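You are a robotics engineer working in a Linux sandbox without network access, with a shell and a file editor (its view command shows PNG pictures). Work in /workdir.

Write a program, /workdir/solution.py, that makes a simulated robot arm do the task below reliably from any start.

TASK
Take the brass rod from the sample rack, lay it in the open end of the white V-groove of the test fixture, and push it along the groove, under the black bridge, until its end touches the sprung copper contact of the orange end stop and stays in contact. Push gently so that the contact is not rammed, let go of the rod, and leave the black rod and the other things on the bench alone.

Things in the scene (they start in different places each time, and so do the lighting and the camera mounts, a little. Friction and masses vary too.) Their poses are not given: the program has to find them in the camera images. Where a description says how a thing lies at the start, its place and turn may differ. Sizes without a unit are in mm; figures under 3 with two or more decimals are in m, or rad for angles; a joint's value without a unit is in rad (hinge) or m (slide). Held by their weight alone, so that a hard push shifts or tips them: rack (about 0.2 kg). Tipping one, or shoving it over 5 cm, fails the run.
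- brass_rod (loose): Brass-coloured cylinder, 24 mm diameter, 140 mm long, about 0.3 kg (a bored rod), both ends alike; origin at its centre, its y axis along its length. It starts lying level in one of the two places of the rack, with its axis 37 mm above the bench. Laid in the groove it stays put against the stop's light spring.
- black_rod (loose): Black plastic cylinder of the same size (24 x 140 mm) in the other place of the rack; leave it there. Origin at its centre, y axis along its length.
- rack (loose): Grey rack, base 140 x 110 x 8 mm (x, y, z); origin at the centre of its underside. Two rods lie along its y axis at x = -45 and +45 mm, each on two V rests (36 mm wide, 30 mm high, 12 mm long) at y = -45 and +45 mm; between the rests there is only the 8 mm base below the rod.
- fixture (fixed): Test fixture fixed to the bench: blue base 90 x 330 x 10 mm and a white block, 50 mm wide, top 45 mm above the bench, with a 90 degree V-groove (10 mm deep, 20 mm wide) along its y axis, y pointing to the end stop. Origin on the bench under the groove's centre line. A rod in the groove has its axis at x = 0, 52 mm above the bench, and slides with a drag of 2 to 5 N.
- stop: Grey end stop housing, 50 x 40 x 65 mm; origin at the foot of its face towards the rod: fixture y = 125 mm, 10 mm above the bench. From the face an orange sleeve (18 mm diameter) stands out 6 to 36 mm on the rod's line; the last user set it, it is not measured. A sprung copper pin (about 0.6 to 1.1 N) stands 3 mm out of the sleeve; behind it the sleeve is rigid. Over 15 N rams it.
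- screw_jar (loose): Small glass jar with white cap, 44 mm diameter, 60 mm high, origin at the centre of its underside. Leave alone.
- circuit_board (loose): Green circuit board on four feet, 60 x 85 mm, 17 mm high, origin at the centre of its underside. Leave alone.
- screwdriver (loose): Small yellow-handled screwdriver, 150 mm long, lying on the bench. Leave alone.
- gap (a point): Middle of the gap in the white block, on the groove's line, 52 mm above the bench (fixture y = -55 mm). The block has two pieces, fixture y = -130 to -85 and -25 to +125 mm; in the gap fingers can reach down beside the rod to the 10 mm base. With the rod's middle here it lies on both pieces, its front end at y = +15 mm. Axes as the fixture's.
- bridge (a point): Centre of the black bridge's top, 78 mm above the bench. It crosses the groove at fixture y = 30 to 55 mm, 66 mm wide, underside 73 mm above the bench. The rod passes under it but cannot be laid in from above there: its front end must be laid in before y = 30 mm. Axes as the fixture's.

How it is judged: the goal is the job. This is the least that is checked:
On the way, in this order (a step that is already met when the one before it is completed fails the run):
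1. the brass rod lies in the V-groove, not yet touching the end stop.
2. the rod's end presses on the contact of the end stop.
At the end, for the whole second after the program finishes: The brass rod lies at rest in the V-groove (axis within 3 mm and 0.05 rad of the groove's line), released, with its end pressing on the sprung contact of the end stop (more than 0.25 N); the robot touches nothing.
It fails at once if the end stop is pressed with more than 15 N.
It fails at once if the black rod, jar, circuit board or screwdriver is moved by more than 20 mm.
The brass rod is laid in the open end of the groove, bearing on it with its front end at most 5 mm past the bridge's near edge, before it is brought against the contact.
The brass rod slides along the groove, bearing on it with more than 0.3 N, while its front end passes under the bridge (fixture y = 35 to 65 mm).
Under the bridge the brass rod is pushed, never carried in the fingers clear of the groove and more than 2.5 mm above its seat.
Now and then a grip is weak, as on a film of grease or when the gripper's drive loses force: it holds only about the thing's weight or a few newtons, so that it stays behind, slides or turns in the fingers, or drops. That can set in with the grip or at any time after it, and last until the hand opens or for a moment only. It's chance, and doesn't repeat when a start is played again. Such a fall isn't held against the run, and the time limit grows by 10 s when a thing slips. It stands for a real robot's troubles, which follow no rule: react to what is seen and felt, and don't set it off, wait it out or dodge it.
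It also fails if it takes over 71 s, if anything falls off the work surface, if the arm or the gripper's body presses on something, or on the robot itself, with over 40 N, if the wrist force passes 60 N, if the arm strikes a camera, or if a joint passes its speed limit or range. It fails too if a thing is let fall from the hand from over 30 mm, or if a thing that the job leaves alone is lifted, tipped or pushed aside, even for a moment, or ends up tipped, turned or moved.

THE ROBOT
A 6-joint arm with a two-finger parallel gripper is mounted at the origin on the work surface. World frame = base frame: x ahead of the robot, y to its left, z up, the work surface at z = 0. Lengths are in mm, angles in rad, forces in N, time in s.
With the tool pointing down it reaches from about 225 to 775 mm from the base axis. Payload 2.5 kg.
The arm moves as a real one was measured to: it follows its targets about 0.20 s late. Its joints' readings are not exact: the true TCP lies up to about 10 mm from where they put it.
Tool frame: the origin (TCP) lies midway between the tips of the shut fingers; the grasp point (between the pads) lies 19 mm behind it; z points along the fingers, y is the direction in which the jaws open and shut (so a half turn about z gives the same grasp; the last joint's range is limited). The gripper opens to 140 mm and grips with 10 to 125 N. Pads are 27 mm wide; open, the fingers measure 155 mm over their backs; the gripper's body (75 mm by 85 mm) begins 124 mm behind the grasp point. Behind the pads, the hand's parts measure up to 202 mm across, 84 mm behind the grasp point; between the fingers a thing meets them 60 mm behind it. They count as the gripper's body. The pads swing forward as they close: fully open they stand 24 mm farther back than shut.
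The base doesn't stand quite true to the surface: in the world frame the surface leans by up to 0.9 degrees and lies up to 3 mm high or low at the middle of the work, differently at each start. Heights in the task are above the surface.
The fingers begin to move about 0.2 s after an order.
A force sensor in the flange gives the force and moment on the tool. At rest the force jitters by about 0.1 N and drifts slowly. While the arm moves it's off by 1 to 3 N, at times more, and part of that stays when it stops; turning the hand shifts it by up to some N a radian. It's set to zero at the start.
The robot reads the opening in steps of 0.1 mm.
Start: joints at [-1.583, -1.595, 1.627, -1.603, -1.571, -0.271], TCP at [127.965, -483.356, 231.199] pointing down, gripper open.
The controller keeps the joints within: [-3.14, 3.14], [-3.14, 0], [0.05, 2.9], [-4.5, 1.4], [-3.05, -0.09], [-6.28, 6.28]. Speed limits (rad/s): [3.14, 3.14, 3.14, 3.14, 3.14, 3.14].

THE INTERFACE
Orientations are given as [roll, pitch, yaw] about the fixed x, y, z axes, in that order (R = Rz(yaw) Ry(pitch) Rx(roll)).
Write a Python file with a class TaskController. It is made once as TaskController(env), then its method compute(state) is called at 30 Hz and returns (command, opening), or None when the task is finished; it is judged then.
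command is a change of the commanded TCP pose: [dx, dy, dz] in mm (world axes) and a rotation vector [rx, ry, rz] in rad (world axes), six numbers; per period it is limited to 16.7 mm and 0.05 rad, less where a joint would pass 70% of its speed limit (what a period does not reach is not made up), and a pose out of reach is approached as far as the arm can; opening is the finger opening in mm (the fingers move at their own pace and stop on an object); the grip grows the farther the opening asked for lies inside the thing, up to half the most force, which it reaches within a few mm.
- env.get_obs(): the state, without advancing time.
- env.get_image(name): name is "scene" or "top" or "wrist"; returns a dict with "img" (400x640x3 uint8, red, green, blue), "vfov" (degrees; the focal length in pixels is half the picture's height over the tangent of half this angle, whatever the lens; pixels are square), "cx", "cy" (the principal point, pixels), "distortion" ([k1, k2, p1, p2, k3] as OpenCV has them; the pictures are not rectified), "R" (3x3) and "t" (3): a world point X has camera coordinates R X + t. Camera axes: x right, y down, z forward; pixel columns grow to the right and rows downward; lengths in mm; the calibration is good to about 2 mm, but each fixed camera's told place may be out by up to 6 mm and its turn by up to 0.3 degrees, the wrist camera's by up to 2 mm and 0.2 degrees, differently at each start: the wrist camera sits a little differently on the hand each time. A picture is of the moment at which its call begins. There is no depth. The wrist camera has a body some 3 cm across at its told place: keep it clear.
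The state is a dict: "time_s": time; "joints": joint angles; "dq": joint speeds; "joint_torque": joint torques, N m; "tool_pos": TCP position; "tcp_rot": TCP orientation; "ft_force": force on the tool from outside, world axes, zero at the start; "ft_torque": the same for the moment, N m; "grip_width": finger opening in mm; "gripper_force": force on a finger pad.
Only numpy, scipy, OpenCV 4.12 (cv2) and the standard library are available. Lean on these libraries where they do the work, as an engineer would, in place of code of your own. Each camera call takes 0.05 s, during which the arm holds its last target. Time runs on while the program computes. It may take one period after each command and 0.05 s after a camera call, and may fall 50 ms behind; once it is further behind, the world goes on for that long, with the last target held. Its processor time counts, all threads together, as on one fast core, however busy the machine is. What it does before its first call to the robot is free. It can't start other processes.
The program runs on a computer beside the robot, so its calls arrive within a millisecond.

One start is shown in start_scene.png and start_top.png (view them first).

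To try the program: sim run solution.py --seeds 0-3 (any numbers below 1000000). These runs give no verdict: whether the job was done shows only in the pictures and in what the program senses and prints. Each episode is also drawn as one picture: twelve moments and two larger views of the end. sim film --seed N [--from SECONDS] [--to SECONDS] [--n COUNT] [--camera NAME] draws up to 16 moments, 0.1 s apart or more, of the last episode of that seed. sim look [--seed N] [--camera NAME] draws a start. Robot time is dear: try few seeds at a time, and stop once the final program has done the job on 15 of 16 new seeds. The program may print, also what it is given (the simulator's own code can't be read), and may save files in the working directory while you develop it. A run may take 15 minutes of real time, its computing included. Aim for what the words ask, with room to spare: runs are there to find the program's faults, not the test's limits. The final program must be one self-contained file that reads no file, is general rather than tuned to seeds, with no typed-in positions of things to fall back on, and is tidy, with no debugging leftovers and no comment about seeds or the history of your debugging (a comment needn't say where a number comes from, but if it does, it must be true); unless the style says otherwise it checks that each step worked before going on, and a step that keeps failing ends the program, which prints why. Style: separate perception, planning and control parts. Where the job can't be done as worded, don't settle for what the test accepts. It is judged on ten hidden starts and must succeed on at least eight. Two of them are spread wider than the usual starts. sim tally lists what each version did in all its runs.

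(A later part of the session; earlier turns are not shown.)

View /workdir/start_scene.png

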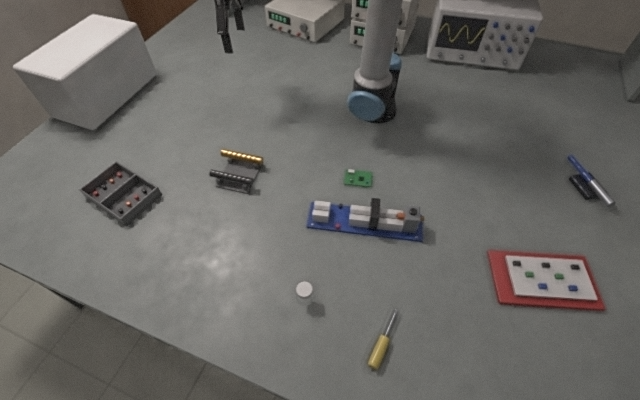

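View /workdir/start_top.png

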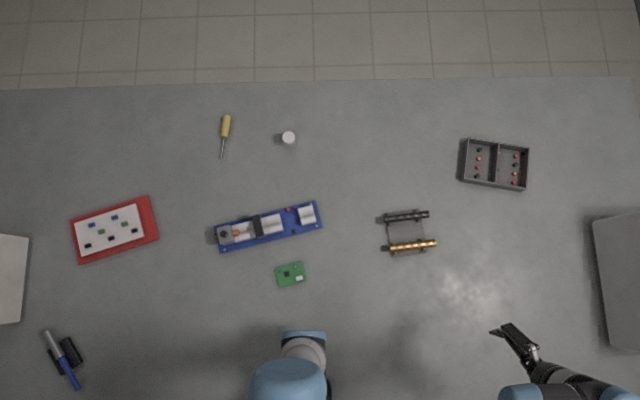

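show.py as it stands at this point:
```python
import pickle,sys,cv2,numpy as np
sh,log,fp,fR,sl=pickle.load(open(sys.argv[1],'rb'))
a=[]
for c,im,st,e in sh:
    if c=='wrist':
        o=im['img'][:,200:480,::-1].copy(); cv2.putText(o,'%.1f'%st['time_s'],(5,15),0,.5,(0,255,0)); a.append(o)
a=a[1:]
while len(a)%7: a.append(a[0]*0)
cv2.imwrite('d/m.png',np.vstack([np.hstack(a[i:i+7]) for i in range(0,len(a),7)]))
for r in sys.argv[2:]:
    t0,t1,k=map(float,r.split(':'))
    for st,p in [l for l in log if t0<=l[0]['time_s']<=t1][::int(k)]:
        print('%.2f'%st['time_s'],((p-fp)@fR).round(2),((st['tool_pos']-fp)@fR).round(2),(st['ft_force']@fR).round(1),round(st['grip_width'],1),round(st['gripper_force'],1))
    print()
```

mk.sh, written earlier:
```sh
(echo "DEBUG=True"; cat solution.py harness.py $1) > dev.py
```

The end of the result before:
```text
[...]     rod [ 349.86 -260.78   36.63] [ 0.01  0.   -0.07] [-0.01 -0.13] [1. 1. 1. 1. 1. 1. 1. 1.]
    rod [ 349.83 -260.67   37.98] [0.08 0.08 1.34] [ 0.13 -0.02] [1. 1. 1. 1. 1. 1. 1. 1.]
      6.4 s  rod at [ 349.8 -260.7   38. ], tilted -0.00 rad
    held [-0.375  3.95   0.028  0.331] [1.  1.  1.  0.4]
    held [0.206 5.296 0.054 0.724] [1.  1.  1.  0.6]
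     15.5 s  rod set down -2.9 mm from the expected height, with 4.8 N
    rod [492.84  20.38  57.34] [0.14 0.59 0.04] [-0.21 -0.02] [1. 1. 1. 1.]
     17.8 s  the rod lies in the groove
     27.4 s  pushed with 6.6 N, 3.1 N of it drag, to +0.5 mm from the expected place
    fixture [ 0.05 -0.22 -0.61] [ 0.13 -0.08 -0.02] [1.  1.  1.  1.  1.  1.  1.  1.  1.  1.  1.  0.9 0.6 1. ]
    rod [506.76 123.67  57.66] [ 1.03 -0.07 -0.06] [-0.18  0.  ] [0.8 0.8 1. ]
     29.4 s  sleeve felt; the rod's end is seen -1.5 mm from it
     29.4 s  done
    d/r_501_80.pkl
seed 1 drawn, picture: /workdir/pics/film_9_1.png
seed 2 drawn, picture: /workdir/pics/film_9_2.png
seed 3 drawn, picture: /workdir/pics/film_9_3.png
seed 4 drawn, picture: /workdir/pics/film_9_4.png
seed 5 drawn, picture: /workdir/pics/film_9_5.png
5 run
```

```bash
cd /workdir; python3 show.py d/r_461_156.pkl; cp d/m.png d/m2.png;  python3 show.py d/r_574_57.pkl 12.8:14.4:1 21.8:24.8:2; python3 -c "
import cv2,numpy as np
a=np.vstack([cv2.imread('d/m2.png'),cv2.imread('d/m.png')]);cv2.imwrite('d/m.png',a)"
```

View /workdir/d/m.png

```text
12.82 [ -0.08 -59.54  43.68] [ -0.24 -59.51  51.77] [-4.   2.2 -2.5] 20.8 61.2
12.85 [ -0.09 -59.54  42.74] [ -0.25 -59.52  50.45] [-4.2  2.5 -2. ] 20.8 61.2
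12.88 [ -0.1  -59.55  41.93] [ -0.28 -59.53  49.16] [-3.9  2.5 -2.8] 20.8 61.2
12.92 [ -0.1  -59.55  41.25] [ -0.29 -59.53  47.91] [-4.5  1.7 -3. ] 20.8 61.2
12.95 [ -0.11 -59.55  40.71] [ -0.32 -59.53  46.71] [-3.1  1.3 -2.8] 20.8 61.2
12.98 [ -0.11 -59.55  40.31] [ -0.33 -59.54  45.58] [-3.4  1.2 -3.3] 20.8 61.2
13.02 [ -0.12 -59.55  40.08] [ -0.35 -59.54  44.54] [-3.7  1.8 -3.1] 20.8 61.2
13.05 [ -0.12 -59.55  40.  ] [ -0.37 -59.54  43.59] [-3.4  2.4 -3.1] 20.8 61.2
13.08 [ -0.12 -59.55  40.  ] [ -0.38 -59.54  42.76] [-3.4  1.8 -3.5] 20.8 61.2
13.12 [ -0.12 -59.55  40.  ] [ -0.4  -59.55  42.03] [-3.6  1.8 -3.1] 20.8 61.2
13.15 [ -0.12 -59.55  40.  ] [ -0.41 -59.55  41.45] [-3.4  1.7 -2.8] 20.8 61.2
13.18 [ -0.12 -59.55  40.  ] [ -0.42 -59.55  40.98] [-3.8  1.4 -3.4] 20.8 61.2
13.22 [ -0.12 -59.55  39.77] [ -0.42 -59.55  40.63] [-3.9  1.5 -3.3] 20.8 61.2
13.25 [ -0.12 -59.55  39.53] [ -0.42 -59.55  40.37] [-4.3  2.1 -2.4] 20.8 61.2
13.28 [ -0.12 -59.55  39.3 ] [ -0.41 -59.55  40.18] [-3.8  2.  -2.9] 20.8 61.2
13.32 [ -0.13 -59.55  39.07] [ -0.4  -59.55  40.02] [-3.7  2.  -2.8] 20.8 61.2
13.35 [ -0.13 -59.55  38.83] [ -0.39 -59.55  39.86] [-3.9  1.6 -3.3] 20.8 61.2
13.38 [ -0.13 -59.56  38.6 ] [ -0.38 -59.55  39.69] [-3.9  1.3 -2.9] 20.8 61.2
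13.42 [ -0.13 -59.56  38.37] [ -0.38 -59.55  39.5 ] [-4.   1.3 -2.8] 20.8 61.2
13.45 [ -0.13 -59.56  38.13] [ -0.38 -59.55  39.31] [-4.3  1.3 -2.8] 20.8 61.2
13.48 [ -0.14 -59.56  37.9 ] [ -0.39 -59.55  39.09] [-4.   1.4 -2.7] 20.8 61.2
13.52 [ -0.14 -59.56  37.67] [ -0.39 -59.55  38.88] [-4.   1.6 -2.8] 20.8 61.2
13.55 [ -0.14 -59.56  37.43] [ -0.4  -59.55  38.67] [-4.1  1.6 -3. ] 20.8 61.2
13.58 [ -0.14 -59.56  37.2 ] [ -0.4  -59.55  38.44] [-4.   1.3 -3.1] 20.8 61.2
13.62 [ -0.15 -59.56  36.97] [ -0.4  -59.56  38.22] [-3.7  1.6 -2.4] 20.8 61.2
13.65 [ -0.15 -59.56  36.73] [ -0.41 -59.55  38.  ] [-4.2  1.9 -1.7] 20.8 61.3
13.68 [ -0.15 -59.56  36.5 ] [ -0.44 -59.53  37.78] [-4.8  1.8 -1.2] 20.8 61.4
13.72 [ -0.15 -59.56  36.27] [ -0.47 -59.52  37.56] [-6.5  1.5  1.6] 20.8 61.7
13.75 [ -0.55 -59.52  37.4 ] [ -0.55 -59.52  37.4 ] [-8.9  1.6  5.2] 20.8 62.0
13.78 [ -0.55 -59.52  37.4 ] [ -0.56 -59.51  37.31] [-10.4   1.4   9.2] 20.8 62.4
13.82 [ -0.55 -59.52  37.4 ] [ -0.56 -59.51  37.25] [-11.4   1.1  11.9] 20.8 62.7
13.85 [ -0.55 -59.52  37.4 ] [ -0.57 -59.51  37.28] [-10.4   0.9   9.4] 20.8 62.4
13.88 [ -0.55 -59.52  37.4 ] [ -0.61 -59.5   37.3 ] [-9.   1.4  6.9] 20.8 62.2
13.92 [ -0.55 -59.52  37.4 ] [ -0.63 -59.5   37.32] [-7.8  1.5  5.3] 20.8 62.0
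13.95 [ -0.55 -59.52  37.4 ] [ -0.65 -59.5   37.33] [-7.2  1.4  3.9] 20.8 61.9
13.98 [ -0.55 -59.52  37.4 ] [ -0.65 -59.5   37.35] [-6.5  1.4  3. ] 20.8 61.8
14.02 [ -0.55 -59.52  37.4 ] [ -0.66 -59.5   37.36] [-6.1  1.2  2.6] 20.8 61.8
14.05 [ -0.55 -59.52  37.4 ] [ -0.68 -59.5   37.36] [-5.4  1.7  2.4] 20.8 61.7
14.08 [ -0.55 -59.52  37.4 ] [ -0.68 -59.5   37.37] [-5.6  1.5  1.8] 20.8 61.7
14.12 [ -0.55 -59.52  37.4 ] [ -0.69 -59.49  37.36] [-4.7  1.7 -0.2] 21.0 54.4
14.15 [ -0.55 -59.52  37.4 ] [ -0.71 -59.49  37.29] [-3.6  2.  -2. ] 22.5 24.6
14.18 [ -0.55 -59.52  37.4 ] [ -0.73 -59.49  37.23] [-3.5  1.9 -0.4] 24.1 0.1
14.22 [ -0.55 -59.52  37.4 ] [ -0.62 -59.51  37.3 ] [-3.4  2.   0. ] 25.9 0.0
14.25 [ -0.55 -59.52  37.4 ] [ -0.56 -59.51  37.36] [-3.1  2.1  0.1] 27.6 0.0
14.28 [ -0.55 -59.52  37.4 ] [ -0.55 -59.52  37.38] [-3.3  2.  -0. ] 29.3 0.0
14.32 [ -0.55 -59.52  37.4 ] [ -0.55 -59.52  37.39] [-3.4  2.3  0.3] 31.1 0.0
14.35 [ -0.55 -59.52  37.4 ] [ -0.54 -59.52  37.4 ] [-3.5  1.9  0.2] 32.8 0.0
14.38 [ -0.55 -59.52  37.4 ] [ -0.55 -59.52  37.4 ] [-3.4  2.   0.2] 34.6 0.0

21.80 [ -0.   -57.89  52.  ] [  0.1  -63.33  52.1 ] [-3.6 -0.3  0.8] -0.0 0.6
21.87 [  0.   -56.79  52.  ] [  0.1  -61.64  52.1 ] [-3.1 -0.8  1.3] -0.0 0.6
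21.93 [ -0.   -55.88  52.  ] [  0.09 -60.12  52.1 ] [-3.3 -0.6  1.3] -0.0 0.6
22.00 [  0.   -55.17  52.  ] [  0.1  -58.77  52.1 ] [-3.1 -0.4  1.2] -0.0 0.6
22.07 [  0.   -54.66  52.  ] [  0.09 -57.6   52.1 ] [-2.9 -0.5  1.6] -0.0 0.6
22.13 [ -0.   -54.35  52.  ] [  0.09 -56.64  52.1 ] [-3.6 -0.   2. ] -0.0 0.6
22.20 [ -0.   -54.25  52.  ] [  0.09 -55.86  52.1 ] [-4.2  0.4  1.8] -0.0 0.7
22.27 [ -0.   -54.05  52.  ] [  0.09 -55.28  52.1 ] [-3.7  0.2  1.6] -0.0 0.6
22.33 [ -0.   -53.85  52.  ] [  0.09 -54.88  52.11] [-3.6  0.1  1.6] -0.0 0.7
22.40 [ -0.   -53.65  52.  ] [  0.09 -54.59  52.1 ] [-3.7 -0.3  1.5] -0.0 0.7
22.47 [ -0.   -53.45  52.  ] [  0.1  -54.36  52.1 ] [-3.6 -0.3  1.1] -0.0 0.7
22.53 [ -0.   -53.25  52.  ] [  0.09 -54.13  52.1 ] [-3.7 -0.5  1.1] -0.0 0.7
22.60 [ -0.   -53.05  52.  ] [  0.09 -53.92  52.1 ] [-3.8 -0.7  0.9] -0.0 0.6
22.67 [ -0.   -52.85  52.  ] [  0.1  -53.71  52.11] [-3.9 -0.3  1.2] -0.0 0.7
22.73 [ -0.   -52.65  52.  ] [  0.09 -53.51  52.1 ] [-4.  -0.2  1.7] -0.0 0.7
22.80 [ -0.   -52.45  52.  ] [  0.1  -53.31  52.11] [-3.9 -0.7  1.6] -0.0 0.7
22.87 [ -0.   -52.25  52.  ] [  0.09 -53.11  52.1 ] [-3.7 -0.2  1.5] -0.0 0.7
22.93 [ -0.   -52.05  52.  ] [  0.09 -52.91  52.1 ] [-3.7 -0.4  1.4] -0.0 0.7
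23.00 [ -0.   -51.85  52.  ] [  0.09 -52.71  52.11] [-4.1 -0.4  1.8] -0.0 0.7
23.07 [ -0.   -51.65  52.  ] [  0.1  -52.51  52.11] [-4.   0.   1.5] -0.0 0.7
23.13 [ -0.   -51.45  52.  ] [  0.1  -52.3   52.11] [-4.2 -0.3  1.9] -0.0 0.7
23.20 [ -0.   -51.25  52.  ] [  0.1  -52.11  52.11] [-3.9  0.   1.9] -0.0 0.7
23.27 [ -0.   -51.05  52.  ] [  0.1  -51.91  52.11] [-3.8 -0.   1.5] -0.0 0.6
23.33 [ -0.   -50.85  52.  ] [  0.1  -51.71  52.11] [-3.9  0.1  2. ] -0.0 0.7
23.40 [ -0.   -50.65  52.  ] [  0.09 -51.51  52.1 ] [-4.1  0.3  1.7] -0.0 0.7
23.47 [ -0.   -50.45  52.  ] [  0.1  -51.31  52.11] [-4.1 -0.3  1.7] -0.0 0.7
23.53 [ -0.   -50.25  52.  ] [  0.1  -51.11  52.11] [-3.7 -0.2  1.6] -0.0 0.6
23.60 [ -0.   -50.05  52.  ] [  0.1  -50.91  52.11] [-4.3 -0.3  1.9] -0.0 0.7
23.67 [ -0.   -49.85  52.  ] [  0.09 -50.7   52.1 ] [-4.2 -0.1  1.7] -0.0 0.7
23.73 [ -0.   -49.65  52.  ] [  0.09 -50.51  52.11] [-3.8  0.1  1.7] -0.0 0.7
23.80 [ -0.   -49.45  52.  ] [  0.09 -50.3   52.1 ] [-3.9 -0.2  2. ] -0.0 0.7
23.87 [ -0.   -49.25  52.  ] [  0.1  -50.11  52.1 ] [-3.8 -0.3  1.9] -0.0 0.7
23.93 [ -0.   -49.05  52.  ] [  0.09 -49.9   52.1 ] [-4.2 -0.4  1.8] -0.0 0.7
24.00 [ -0.   -48.85  52.  ] [  0.1  -49.71  52.11] [-4.  -0.1  1.8] -0.0 0.7
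24.07 [ -0.   -48.65  52.  ] [  0.1  -49.5   52.11] [-4.  -0.1  1.7] -0.0 0.7
24.13 [ -0.   -48.45  52.  ] [  0.09 -49.31  52.1 ] [-3.7  0.1  2.1] -0.0 0.7
24.20 [ -0.   -48.25  52.  ] [  0.1  -49.1   52.11] [-3.8 -0.2  2.2] -0.0 0.7
24.27 [ -0.   -48.05  52.  ] [  0.09 -48.95  52.11] [-3.8 -0.5  1.8] -0.0 1.1
24.33 [ -0.   -47.85  52.  ] [  0.1  -48.9   52.12] [-3.9 -1.9  2.4] -0.0 1.6
24.40 [ -0.   -47.65  52.  ] [  0.11 -48.85  52.12] [-4.  -3.3  2.4] -0.0 2.2
24.47 [  0.11 -48.91  52.13] [  0.11 -48.81  52.12] [-4.1 -4.4  2.7] -0.0 2.7
24.53 [  0.11 -49.59  52.13] [  0.13 -48.87  52.14] [-4.2 -3.6  2.4] -0.0 2.5
24.60 [  0.11 -50.82  52.13] [  0.13 -48.98  52.14] [-3.9 -1.7  1.6] -0.0 1.5
24.67 [  0.11 -52.41  52.13] [  0.13 -49.14  52.14] [-3.4  0.8  0.7] 0.0 0.1
24.73 [  0.11 -54.06  52.13] [  0.1  -49.73  52.12] [-3.6  1.  -0.3] 0.0 0.0
24.80 [  0.11 -55.5   52.13] [  0.1  -50.81  52.12] [-3.8  2.  -0.1] 0.0 0.0
```

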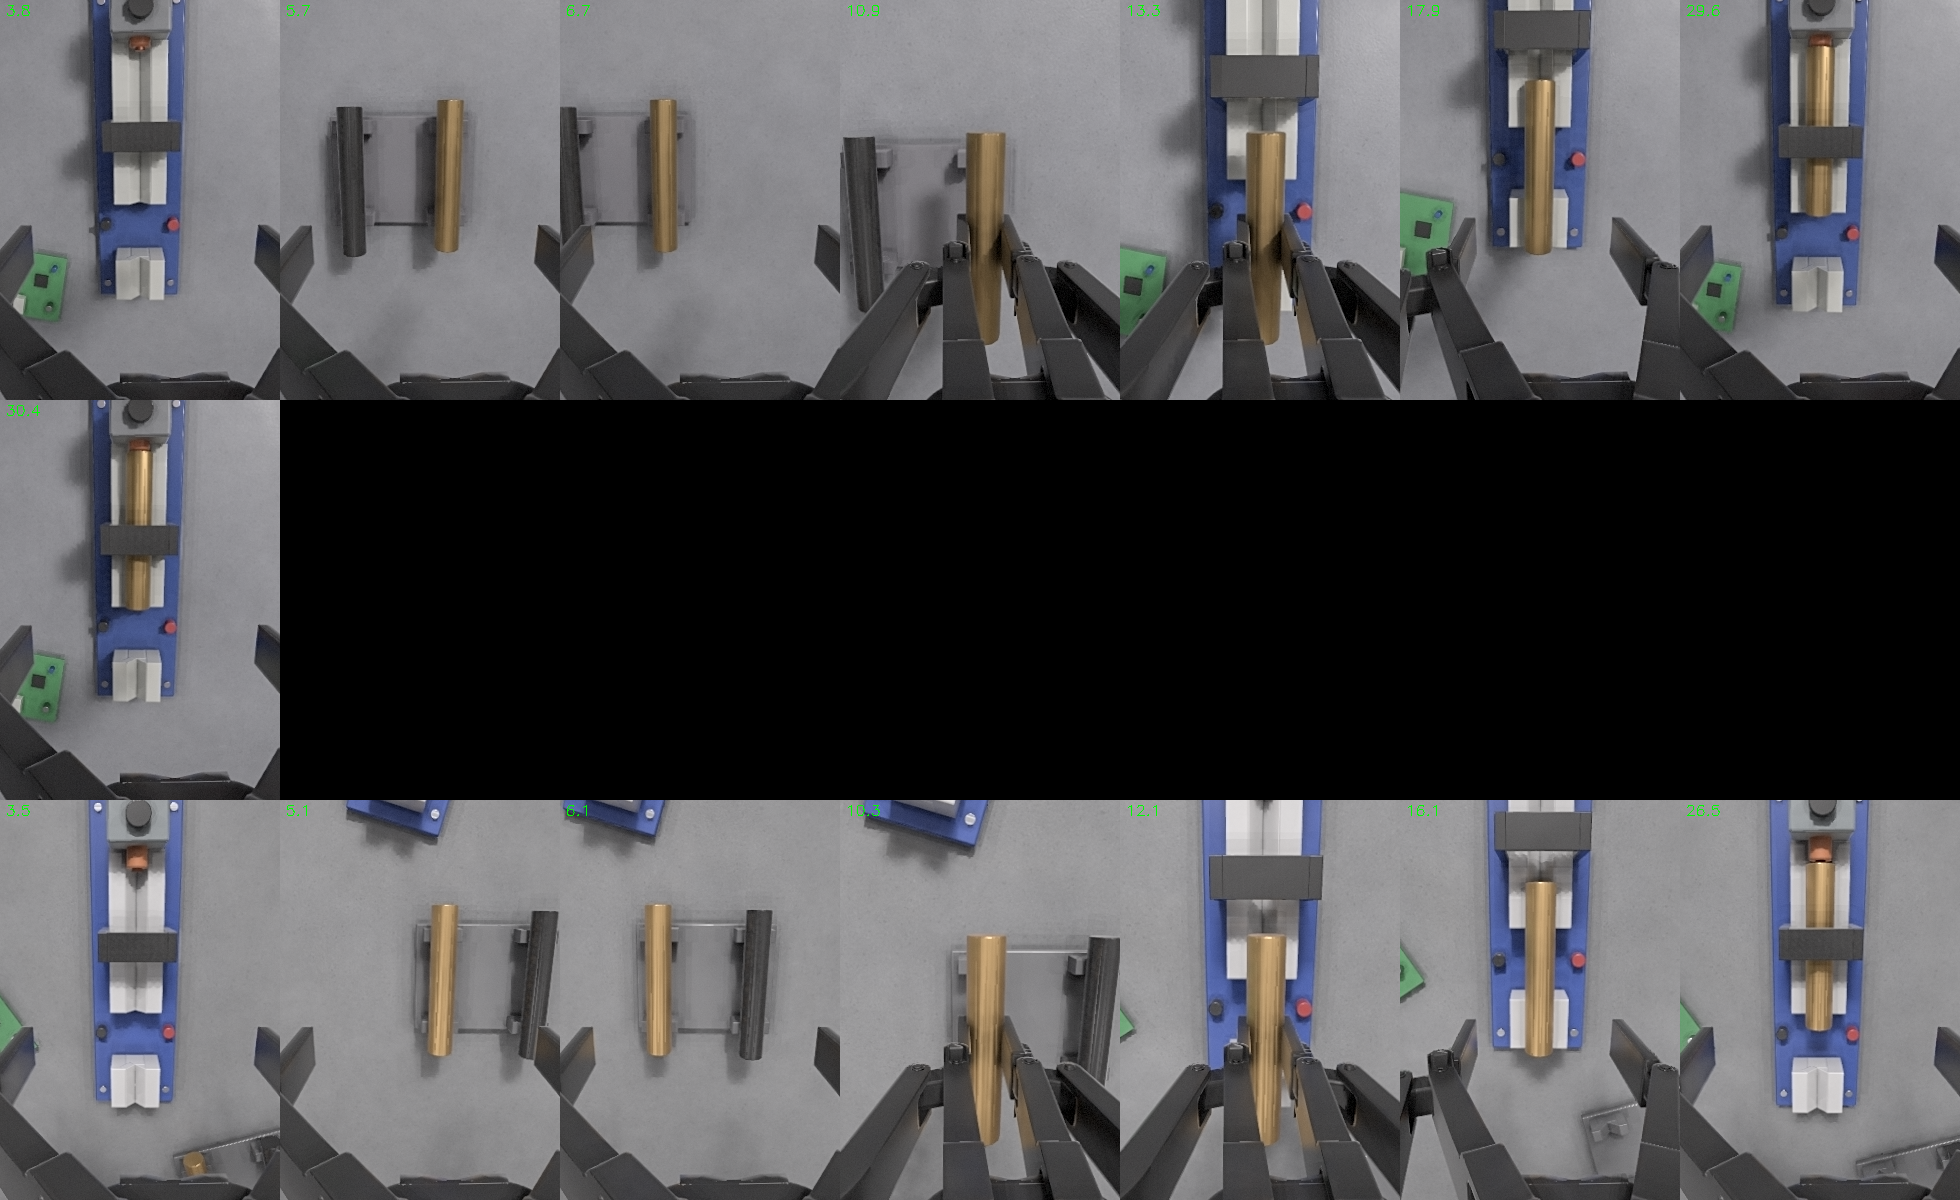

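```bash
cd /workdir; cat > ends.py <<'E'
import pickle,sys,cv2,numpy as np
DEBUG=False
exec(open('solution.py').read())
rows=[]
for f in sys.argv[1:]:
    sh,log,fp,fR,sl=pickle.load(open(f,'rb')); W=[s for s in sh if s[0]=='wrist']; o=[]
    for c,im,st,e in (W[1],W[-1]):
        v=View(im,Rotation.from_euler('xyz',st['tcp_rot']).as_matrix()@e); u=v.project(Pose(fp,fR).to_world([0,sl,52]))[0].astype(int)
        o.append(cv2.resize(im['img'][u[1]-20:u[1]+20,u[0]-20:u[0]+20,::-1],(240,240),interpolation=cv2.INTER_CUBIC))
    y=np.array([((st['tool_pos']-fp)@fR)[1]-(sl-153.5) for st,p in log]); z=np.array([((st['tool_pos']-fp)@fR)[2] for st,p in log])
    F=np.array([-(st['ft_force']@fR)[1] for st,p in log]); G=np.array([st['gripper_force'] for st,p in log]); w=np.array([st['grip_width'] for st,p in log])
    k=(abs(z-52)<2)&(w<1)&(y>-10); pl=np.full((240,240,3),255,np.uint8); F0=np.median(F[k][:20])
    for j in range(-10,5): cv2.line(pl,(160+j*16,0),(160+j*16,240),(0,0,0) if j==0 else (225,)*3)
    cv2.polylines(pl,[np.c_[160+y[k]*16,160-(F[k]-F0)*30].astype(np.int32)],False,(255,0,0)); cv2.polylines(pl,[np.c_[160+y[k]*16,235-G[k]*60].astype(np.int32)],False,(0,0,255))
    cv2.putText(pl,f[4:-4],(2,12),0,.45,(0,0,0))
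    rows.append(np.vstack(o+[pl]))
while len(rows)>8 and len(rows)%8: rows.append(rows[0]*0)
cv2.imwrite('d/z.png',np.vstack([np.hstack(rows[i:i+8]) for i in range(0,len(rows),8)]))
E
python3 ends.py $(ls -tr d/r_*.pkl)
```

View /workdir/d/z.png

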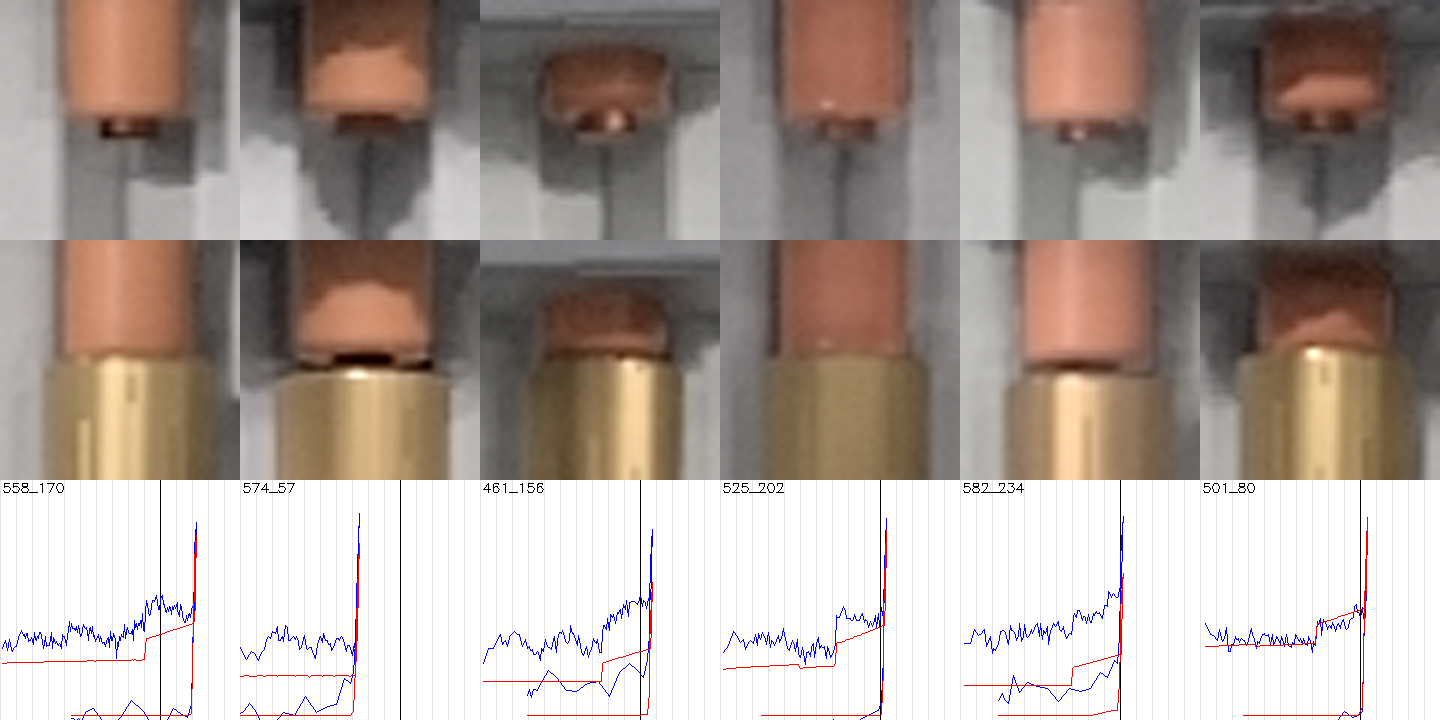

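```bash
cd /workdir; cp d/r_574_57.pkl d/k_574_57.pkl; cat > t1.py <<'E'

SLEEVE_FORCE=7.0
_T2=TaskController
class TaskController(_T2):
    def push_home(s,rod):
        yield from super().push_home(rod)
        for i in range(3):
            yield from s.arm.wait(1.5); yield from s.check_pushed(s.sleeve_y-70); print(find_rod_in_groove(s.look(),s.fixture,s.sleeve_y-70,(-70,60)).seen_from(s.fixture))
E
sh mk.sh t1.py; sim run dev.py --seeds 1-2 | grep -v -e bars -e spot -e '  sleeve 0' -e 'fixture \[';  python3 ends.py d/r_574_57.pkl d/r_582_234.pkl; python3 show.py d/r_574_57.pkl 24:26:1
```

View /workdir/d/z.png

```text
seed 1: ran (41.7 s)
  peaks (forces smoothed over 0.04 s; joint_speed as a share of its limit): {'wrist_N': 8.78, 'joint_speed': 0.33}
  printed:
    fingers [-1.86 -2.79 -0.96] [1. 1. 1. 1. 1. 1.]
      4.0 s  fixture at [582.4 234.7   5.8], sleeve stands out 23.2 mm
    rod [ 385.61 -272.03   41.65] [ 2.   -0.76 -0.03] [ 0.22 -2.31] [1. 1. 1. 1. 1. 1. 1. 1.]
    rod [ 385.61 -272.02   41.63] [ 0.01 -0.01 -0.02] [ 0.01 -0.  ] [1. 1. 1. 1. 1. 1. 1. 1.]
    rod [ 385.55 -271.93   43.69] [0.1  0.06 2.06] [ 0.09 -0.01] [1. 1. 1. 1. 1. 1. 1. 1.]
      7.4 s  rod at [ 385.5 -271.9   43.7], tilted -0.00 rad
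    held [-0.215  4.195  0.058  0.274] [1.  1.  1.  0.6]
    held [-0.018  1.773  0.025  0.549] [1.  1.  1.  0.7]
     17.4 s  rod set down -2.3 mm from the expected height, with 4.5 N
    rod [597.75 177.11  57.73] [ 0.32  0.86 -0.12] [-0.15 -0.01] [1. 1. 1. 1.]
     19.6 s  the rod lies in the groove
     29.0 s  pushed with 9.1 N, 1.4 N of it drag, to +0.4 mm from the expected place
    rod [568.77 262.88  57.37] [-1.12  5.7  -0.  ] [6.35 0.  ] [0.3 0.2 1. ]
    rod [574.12 264.71  57.57] [-0.87 -0.05 -0.11] [-0.13  0.  ] [0.8 0.8 1. ]
     31.8 s  sleeve felt; the rod's end is seen 0.5 mm from it
    rod [574.12 264.55  57.09] [-0.53  0.07 -0.12] [-0.08  0.  ] [0.8 0.8 1. ]
    rod [574.07 264.73  57.72] [-0.61  0.14 -0.12] [-0.06  0.  ] [0.8 0.8 1. ]
    Rod(centre=array([-0.14002284, 31.13694662, 51.87919113]), axis=array([1.10305209e-03, 9.99999390e-01, 5.81183195e-05]))
    rod [574.13 264.54  57.  ] [-0.55  0.06 -0.11] [-0.05  0.  ] [0.8 0.8 1. ]
    rod [574.1  264.76  57.72] [-0.59  0.1  -0.12] [-0.11  0.  ] [0.8 0.8 1. ]
    Rod(centre=array([-0.10356323, 31.16272096, 51.88275634]), axis=array([1.98789751e-03, 9.99998022e-01, 5.82471153e-05]))
    rod [574.11 264.61  57.24] [-0.49  0.06 -0.12] [-0.05  0.  ] [0.8 0.8 1. ]
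    rod [574.11 264.75  57.72] [-0.6   0.09 -0.12] [-0.06  0.  ] [0.8 0.8 1. ]
    Rod(centre=array([-0.09364138, 31.15081155, 51.88328865]), axis=array([1.02450055e-03, 9.99999474e-01, 5.25092993e-05]))
     40.3 s  done
    d/r_582_234.pkl
seed 2: ran (11.82 s)
  peaks (forces smoothed over 0.04 s; joint_speed as a share of its limit): {'wrist_N': 20.27, 'joint_speed': 0.34}
  printed:
    fingers [-2.71 -1.06 -1.2 ] [1. 1. 0. 1. 1. 1.]
      3.5 s  fixture at [574.8  57.9   3.8], sleeve stands out 17.8 mm
    rod [ 591.19 -226.41   39.98] [ 1.19 -0.98  4.92] [0.47 2.73] [1. 1. 1. 1. 1. 1. 1. 1.]
    rod [ 591.18 -226.4    39.98] [0.01 0.   0.  ] [0.   0.06] [1. 1. 1. 1. 1. 1. 1. 1.]
    rod [ 591.15 -226.34   40.96] [0.06 0.03 0.98] [ 0.06 -0.02] [1. 1. 1. 1. 1. 1. 1. 1.]
      6.1 s  rod at [ 591.2 -226.3   41. ], tilted -0.00 rad
      9.9 s  the hand met something unexpected
     10.2 s  stopped: the hand met something unexpected
    d/r_574_57.pkl
seed 1 drawn, picture: /workdir/pics/film_11_1.png
seed 2 drawn, picture: /workdir/pics/film_11_2.png
2 run

numpy/_core/fromnumeric.py:3860: RuntimeWarning: Mean of empty slice.
  return _methods._mean(a, axis=axis, dtype=dtype,
numpy/_core/_methods.py:144: RuntimeWarning: invalid value encountered in scalar divide
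  ret = ret.dtype.type(ret / rcount)
```

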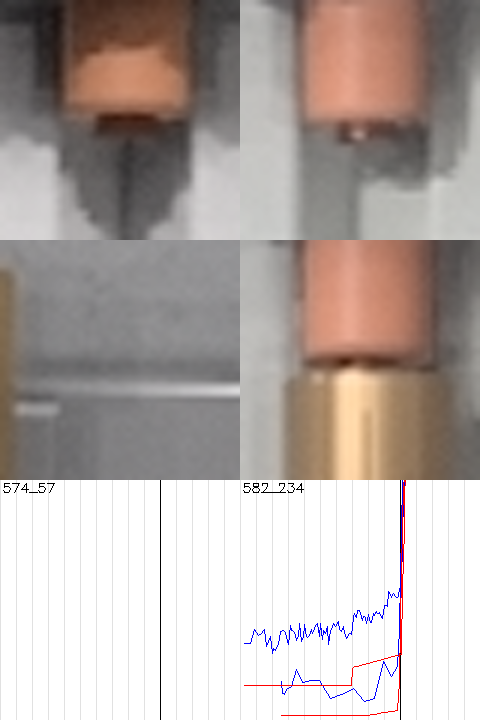

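```bash
cd /workdir; python3 show.py d/r_574_57.pkl 8.3:10.3:1; sim film --seed 2 --from 8.8 --to 11.5 --n 12 --camera wrist
```

```text
8.32 [  84.99 -271.74   20.09] [  84.97 -271.74   20.27] [-4.2  1.3  0.4] 52.0 0.0
8.35 [  84.99 -271.74   20.09] [  84.98 -271.74   20.22] [-4.1  1.4  0.7] 52.0 0.0
8.38 [  84.99 -271.74   20.09] [  84.97 -271.74   20.18] [-4.4  1.   0.7] 52.0 0.0
8.42 [  84.99 -271.74   20.09] [  84.98 -271.74   20.16] [-4.2  1.2  0.4] 52.0 0.0
8.45 [  84.99 -271.74   20.09] [  84.98 -271.74   20.14] [-4.   1.2  0.4] 52.0 0.0
8.48 [  84.99 -271.74   20.09] [  84.98 -271.74   20.12] [-4.   1.2  0.4] 52.0 0.0
8.52 [  84.99 -271.74   20.09] [  84.98 -271.73   20.11] [-3.9  1.1  0.5] 50.1 0.0
8.55 [  84.99 -271.74   20.09] [  84.98 -271.74   20.11] [-4.1  1.2  0.3] 48.1 0.0
8.58 [  84.99 -271.74   20.09] [  84.98 -271.74   20.1 ] [-4.1  1.3  0.3] 46.1 0.0
8.62 [  84.99 -271.74   20.09] [  84.98 -271.74   20.1 ] [-4.2  1.   0.3] 44.0 0.0
8.65 [  84.99 -271.74   20.09] [  84.98 -271.74   20.1 ] [-3.9  1.2  0.4] 41.9 0.0
8.68 [  84.99 -271.74   20.09] [  84.99 -271.74   20.1 ] [-3.9  1.2  0.5] 39.9 0.0
8.72 [  84.99 -271.74   20.09] [  84.98 -271.74   20.09] [-4.   1.2  0.4] 37.8 0.0
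8.75 [  84.99 -271.74   20.09] [  84.98 -271.74   20.09] [-4.2  1.1  0.4] 35.8 0.0
8.78 [  84.99 -271.74   20.09] [  84.98 -271.74   20.09] [-4.1  1.2  0.2] 33.8 0.0
8.82 [  84.99 -271.74   20.09] [  84.98 -271.74   20.09] [-3.8  1.2  0.4] 31.6 0.0
8.85 [  84.99 -271.74   20.09] [  84.98 -271.74   20.09] [-4.   1.3  0.3] 29.6 0.0
8.88 [  84.99 -271.74   20.09] [  84.98 -271.74   20.09] [-4.   1.   0.4] 27.6 0.0
8.92 [  84.99 -271.74   20.09] [  84.98 -271.74   20.09] [-4.1  0.9  0.4] 25.5 0.0
8.95 [  84.99 -271.74   20.09] [  85.06 -271.72   20.12] [-4.7  1.6  0.8] 23.6 6.1
8.98 [  84.99 -271.74   20.09] [  85.08 -271.72   20.23] [-4.9  1.8  2.9] 22.4 29.4
9.02 [  84.99 -271.74   20.09] [  85.09 -271.73   20.33] [-5.4  1.7  4.3] 21.2 52.9
9.05 [  84.99 -271.74   20.09] [  85.11 -271.74   20.39] [-5.1  1.6  4.2] 20.8 61.9
9.08 [  84.99 -271.74   20.09] [  85.11 -271.74   20.38] [-5.2  2.   4.1] 20.8 61.9
9.12 [  84.99 -271.74   20.09] [  85.11 -271.74   20.39] [-5.3  1.9  4.5] 20.8 61.9
9.15 [  84.99 -271.74   20.09] [  85.11 -271.74   20.39] [-5.1  1.6  4. ] 20.8 61.9
9.18 [  84.99 -271.74   20.09] [  85.11 -271.75   20.36] [-4.9  1.5  3.5] 20.8 62.1
9.22 [  84.99 -271.74   20.28] [  85.11 -271.76   20.36] [-5.1  1.7  3.6] 20.8 62.1
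9.25 [  84.99 -271.74   20.85] [  85.08 -271.74   20.29] [-3.5  1.5  1.2] 22.0 36.4
9.28 [  85.   -271.74   21.8 ] [  85.08 -271.75   20.24] [-3.6  1.2  0.8] 22.4 28.6
9.32 [  85.02 -271.73   23.09] [  85.07 -271.74   20.23] [-3.7  1.2  0.3] 22.5 26.9
9.35 [  85.03 -271.73   24.72] [  85.04 -271.73   20.28] [-2.9  1.5 -1.4] 22.5 26.6
9.38 [  85.05 -271.72   26.65] [  84.94 -271.68   20.41] [-3.7  1.2 -1.7] 22.5 26.4
9.42 [  85.07 -271.72   28.85] [  84.9  -271.65   20.75] [-3.7  1.3 -2.1] 22.5 26.2
9.45 [  85.09 -271.71   31.29] [  84.89 -271.64   21.37] [-3.2  1.4 -2.2] 22.5 25.9
9.48 [  85.12 -271.7    33.92] [  84.88 -271.62   22.24] [-3.7  1.5 -2.5] 22.5 25.4
9.52 [  85.15 -271.7    36.69] [  84.89 -271.62   23.4 ] [-3.5  0.6 -2.7] 22.5 24.8
9.55 [  85.17 -271.69   39.57] [  84.9  -271.62   24.83] [-3.1  1.5 -2.8] 22.5 24.1
9.58 [  85.2  -271.68   42.49] [  84.92 -271.61   26.52] [-2.8  1.3 -3. ] 22.5 23.2
9.62 [  85.23 -271.67   45.42] [  84.95 -271.62   28.46] [-3.7  1.1 -2.8] 22.5 22.3
9.65 [  85.26 -271.67   48.29] [  84.97 -271.62   30.61] [-2.4  0.7 -1.9] 22.5 21.4
9.68 [  85.29 -271.66   51.06] [  85.   -271.63   32.94] [-2.8  1.1 -2.7] 22.4 20.4
9.72 [  85.31 -271.65   53.69] [  85.03 -271.63   35.43] [-2.7  1.1 -1.6] 22.4 19.5
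9.75 [  85.34 -271.64   56.13] [  85.08 -271.65   38.05] [-3.8  0.7  0.3] 22.4 17.1
9.78 [  85.36 -271.64   58.33] [  85.21 -271.76   40.9 ] [-7.7 -0.3 10.3] 20.6 23.8
9.82 [  85.44 -271.88   51.27] [  85.52 -272.12   44.21] [-10.6  -2.   23.9] 17.0 23.8
9.85 [  85.52 -272.12   44.21] [  85.87 -272.19   47.35] [-3.9  1.3  0.1] 15.3 0.1
9.88 [  85.52 -272.12   44.21] [  85.67 -271.9    49.32] [-4.2  1.4 -0.5] 15.0 0.0
9.92 [  85.52 -272.12   44.21] [  85.72 -271.86   50.57] [-4.2  0.4  1. ] 15.0 0.0
9.95 [  85.52 -272.12   44.21] [  85.89 -271.93   50.58] [-4.   1.   0.5] 15.0 0.0
9.98 [  85.52 -272.12   44.21] [  85.77 -271.95   49.63] [-4.3  0.9  0.4] 15.0 0.0
10.02 [  85.52 -272.12   44.21] [  85.62 -271.96   48.45] [-4.7  1.4  0.4] 15.0 0.0
10.05 [  85.52 -272.12   44.21] [  85.52 -271.98   47.4 ] [-4.   1.4  1.1] 15.0 0.2
10.08 [  85.52 -272.12   44.21] [  85.64 -272.01   46.72] [-5.   2.5 10.4] 15.0 4.2
10.12 [  85.52 -272.12   44.21] [  85.83 -272.04   46.49] [-7.1  3.1 14. ] 15.0 6.2
10.15 [  85.52 -272.12   44.21] [  85.92 -272.06   46.35] [-8.7  3.5 17.5] 15.0 8.1
10.18 [  86.04 -272.14   46.3 ] [  86.04 -272.14   46.3 ] [-8.7  2.4 18.9] 15.0 8.5
10.22 [  86.04 -272.14   46.3 ] [  86.14 -272.21   46.26] [-8.8  2.9 20.3] 15.0 9.0
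10.25 [  86.04 -272.14   46.3 ] [  86.21 -272.25   46.26] [-8.8  2.5 20. ] 15.0 9.1
10.28 [  86.04 -272.14   46.3 ] [  86.22 -272.25   46.35] [-8.2  2.7 16.9] 15.0 7.7

picture: /workdir/pics/part_0_2.png
```

```bash
cd /workdir; sed -i 's/for i in range(3)/for i in range(0)/' t1.py; sh mk.sh t1.py; sim run dev.py --seeds 2 | grep -v -e bars -e spot -e '  sleeve 0' -e 'fixture \[';  python3 ends.py d/r_574_57.pkl; python3 show.py d/r_574_57.pkl 24.1:26:1
```

View /workdir/d/z.png

```text
seed 2: ran (28.12 s)
  peaks (forces smoothed over 0.04 s; joint_speed as a share of its limit): {'wrist_N': 12.11, 'joint_speed': 0.34}
  printed:
    fingers [-2.71 -1.06 -1.2 ] [1. 1. 0. 1. 1. 1.]
      3.5 s  fixture at [574.8  57.9   3.8], sleeve stands out 17.8 mm
    rod [ 591.19 -226.41   39.98] [ 1.19 -0.98  4.92] [0.47 2.73] [1. 1. 1. 1. 1. 1. 1. 1.]
    rod [ 591.18 -226.4    39.98] [0.01 0.   0.  ] [0.   0.06] [1. 1. 1. 1. 1. 1. 1. 1.]
    rod [ 591.15 -226.34   40.96] [0.06 0.03 0.98] [ 0.06 -0.02] [1. 1. 1. 1. 1. 1. 1. 1.]
      6.1 s  rod at [ 591.2 -226.3   41. ], tilted -0.00 rad
    held [-0.433  2.634  0.003  0.069] [1.  1.  1.  0.4]
    held [-0.047  3.38   0.017  0.214] [1.  1.  1.  0.4]
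     13.8 s  rod set down +2.3 mm from the expected height, with 10.6 N
    rod [5.5921e+02 1.1000e-01 5.5970e+01] [0.21 0.65 0.36] [-0.11 -0.05] [1. 1. 1. 1.]
     16.1 s  the rod lies in the groove
     24.7 s  pushed with 10.1 N, 2.1 N of it drag, to -2.4 mm from the expected place
    rod [582.63  92.04  56.23] [0.39 0.07 0.05] [-0.08  0.  ] [0.8 0.8 1. ]
     26.8 s  sleeve felt; the rod's end is seen 2.0 mm from it
     26.8 s  done
    d/r_574_57.pkl
seed 2 drawn, picture: /workdir/pics/film_12_2.png
1 run
24.10 [ -0.   -48.55  52.  ] [  0.1  -49.41  52.11] [-3.7 -0.1  1.7] -0.0 0.6
24.13 [ -0.   -48.45  52.  ] [  0.09 -49.31  52.1 ] [-3.7  0.1  2.1] -0.0 0.7
24.17 [ -0.   -48.35  52.  ] [  0.1  -49.21  52.11] [-3.6  0.3  1.8] -0.0 0.7
24.20 [ -0.   -48.25  52.  ] [  0.1  -49.1   52.11] [-3.8 -0.2  2.2] -0.0 0.7
24.23 [ -0.   -48.15  52.  ] [  0.09 -49.01  52.11] [-3.4  0.1  2. ] -0.0 0.7
24.27 [ -0.   -48.05  52.  ] [  0.09 -48.95  52.11] [-3.8 -0.5  1.8] -0.0 1.1
24.30 [ -0.   -47.95  52.  ] [  0.1  -48.93  52.11] [-3.9 -1.2  2.3] -0.0 1.4
24.33 [ -0.   -47.85  52.  ] [  0.1  -48.9   52.12] [-3.9 -1.9  2.4] -0.0 1.6
24.37 [ -0.   -47.75  52.  ] [  0.1  -48.87  52.12] [-3.9 -2.5  2.3] -0.0 1.9
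24.40 [ -0.   -47.65  52.  ] [  0.11 -48.85  52.12] [-4.  -3.3  2.4] -0.0 2.2
24.43 [ -0.   -47.55  52.  ] [  0.11 -48.82  52.13] [-4.2 -3.6  2.5] -0.0 2.5
24.47 [ -0.   -47.45  52.  ] [  0.11 -48.81  52.12] [-4.1 -4.4  2.7] -0.0 2.7
24.50 [ -0.   -47.35  52.  ] [  0.12 -48.78  52.13] [-4.2 -4.9  2.8] -0.0 3.0
24.53 [ -0.   -47.25  52.  ] [  0.12 -48.75  52.13] [-4.4 -5.3  3. ] -0.0 3.3
24.57 [ -0.   -47.15  52.  ] [  0.12 -48.73  52.13] [-4.4 -5.6  3.1] -0.0 3.5
24.60 [ -0.   -47.05  52.  ] [  0.12 -48.71  52.13] [-4.5 -6.4  3.2] -0.0 3.8
24.63 [ -0.   -46.95  52.  ] [  0.12 -48.69  52.13] [-4.7 -6.8  3.2] -0.0 4.1
24.67 [ -0.   -46.85  52.  ] [  0.13 -48.66  52.14] [-4.6 -7.8  3.4] -0.0 4.4
24.70 [  0.13 -48.64  52.14] [  0.13 -48.64  52.14] [-4.4 -8.   3.2] -0.0 4.6
24.73 [  0.13 -48.73  52.14] [  0.13 -48.62  52.14] [-4.8 -8.9  3.2] -0.0 4.9
24.77 [  0.13 -48.98  52.14] [  0.14 -48.62  52.15] [-5.  -8.6  3.4] -0.0 5.0
24.80 [  0.13 -49.4   52.14] [  0.16 -48.74  52.16] [-4.7 -7.2  2.7] -0.0 4.3
24.83 [  0.13 -49.96  52.14] [  0.15 -48.8   52.16] [-4.5 -5.7  2.3] -0.0 3.5
24.87 [  0.13 -50.64  52.14] [  0.15 -48.87  52.15] [-4.3 -4.5  2. ] -0.0 2.7
24.90 [  0.13 -51.4   52.14] [  0.14 -48.95  52.15] [-4.  -2.3  1.5] -0.0 1.8
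24.93 [  0.13 -52.22  52.14] [  0.14 -49.05  52.15] [-3.9 -0.2  1. ] -0.0 0.8
24.97 [  0.13 -53.06  52.14] [  0.14 -49.18  52.15] [-3.6  1.9  0.3] 0.0 0.0
25.00 [  0.13 -53.87  52.14] [  0.13 -49.5   52.14] [-3.6  2.3  0.3] 0.0 0.0
25.03 [  0.13 -54.64  52.14] [  0.12 -49.99  52.14] [-3.8  1.8 -0.1] 0.0 0.0
25.07 [  0.13 -55.32  52.14] [  0.12 -50.59  52.13] [-4.4  1.6 -0.2] 0.0 0.0
25.10 [  0.13 -55.87  52.14] [  0.12 -51.23  52.13] [-3.4  1.7  0.1] 0.0 0.0
25.13 [  0.13 -56.29  52.14] [  0.12 -51.92  52.14] [-3.4  2.1  0.2] 0.0 0.0
25.17 [  0.13 -56.55  52.14] [  0.12 -52.63  52.13] [-3.2  2.2 -0.3] 0.0 0.0
25.20 [  0.13 -56.64  52.14] [  0.12 -53.33  52.13] [-3.6  2.3 -0.8] 0.0 0.0
25.23 [  0.13 -56.64  52.14] [  0.13 -53.98  52.14] [-3.3  2.1 -0. ] 0.0 0.0
25.27 [  0.13 -56.64  52.14] [  0.13 -54.57  52.14] [-3.5  2.  -0.5] 0.0 0.0
25.30 [  0.13 -56.64  52.55] [  0.13 -55.07  52.14] [-4.   2.3 -0.8] 0.0 0.0
25.33 [  0.15 -56.63  53.76] [  0.13 -55.48  52.14] [-3.8  1.6 -0.5] 0.0 0.0
25.37 [  0.17 -56.63  55.74] [  0.13 -55.78  52.14] [-4.1  2.  -0.2] 0.0 0.0
25.40 [  0.19 -56.62  58.41] [  0.11 -56.02  52.2 ] [-3.9  2.1 -0.3] 0.0 0.0
25.43 [  0.22 -56.61  61.68] [ 5.000e-02 -5.619e+01  5.239e+01] [-4.2  1.9 -0.4] 0.0 0.0
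25.47 [  0.26 -56.6   65.45] [ 4.000e-02 -5.632e+01  5.288e+01] [-4.7  2.  -0.5] 0.0 0.0
25.50 [  0.3  -56.59  69.58] [ 1.000e-02 -5.641e+01  5.374e+01] [-4.7  1.7 -0.1] 0.0 0.0
25.53 [  0.34 -56.58  73.93] [ 1.000e-02 -5.647e+01  5.507e+01] [-4.1  1.4 -0.3] 0.0 0.0
25.57 [  0.38 -56.57  78.36] [ 1.000e-02 -5.652e+01  5.689e+01] [-3.9  1.9 -0.1] 0.0 0.0
25.60 [  0.43 -56.56  82.71] [ 5.000e-02 -5.655e+01  5.921e+01] [-4.   1.1 -0.2] 0.0 0.0
25.63 [  0.47 -56.55  86.84] [  0.1  -56.57  61.97] [-3.7  1.8 -0.3] 0.0 0.0
25.67 [  0.5  -56.54  90.61] [  0.18 -56.57  65.14] [-3.6  1.8 -0.2] 0.0 0.0
25.70 [  0.53 -56.53  93.88] [  0.27 -56.57  68.63] [-4.4  1.4  0.7] 0.0 0.0
25.73 [  0.56 -56.52  96.55] [  0.36 -56.57  72.32] [-4.4  1.8  0.8] 0.0 0.0
25.77 [  0.58 -56.52  98.53] [  0.46 -56.57  76.12] [-2.8  1.6 -0.1] 0.0 0.0
25.80 [  0.59 -56.51  99.74] [  0.55 -56.56  79.89] [-4.6  1.9  0. ] 0.0 0.0
25.83 [  0.6  -56.51 100.15] [  0.64 -56.55  83.53] [-4.   1.6  0.1] 0.0 0.0
25.87 [  0.59 -55.91 100.51] [  0.71 -56.54  86.9 ] [-3.2  2.  -0.3] 0.0 0.0
25.90 [  0.56 -54.13 101.57] [  0.76 -56.53  89.89] [-3.3  1.1 -0.2] 0.0 0.0
25.93 [  0.52 -51.29 103.27] [  0.8  -56.5   92.43] [-3.6  1.5 -0. ] 0.0 0.0
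25.97 [  0.47 -47.55 105.52] [  0.79 -56.35  94.49] [-3.9  1.   0.1] 0.0 0.0
26.00 [  0.4  -43.12 108.17] [  0.76 -56.06  96.21] [-3.3  1.2  0.1] 0.0 0.0
```

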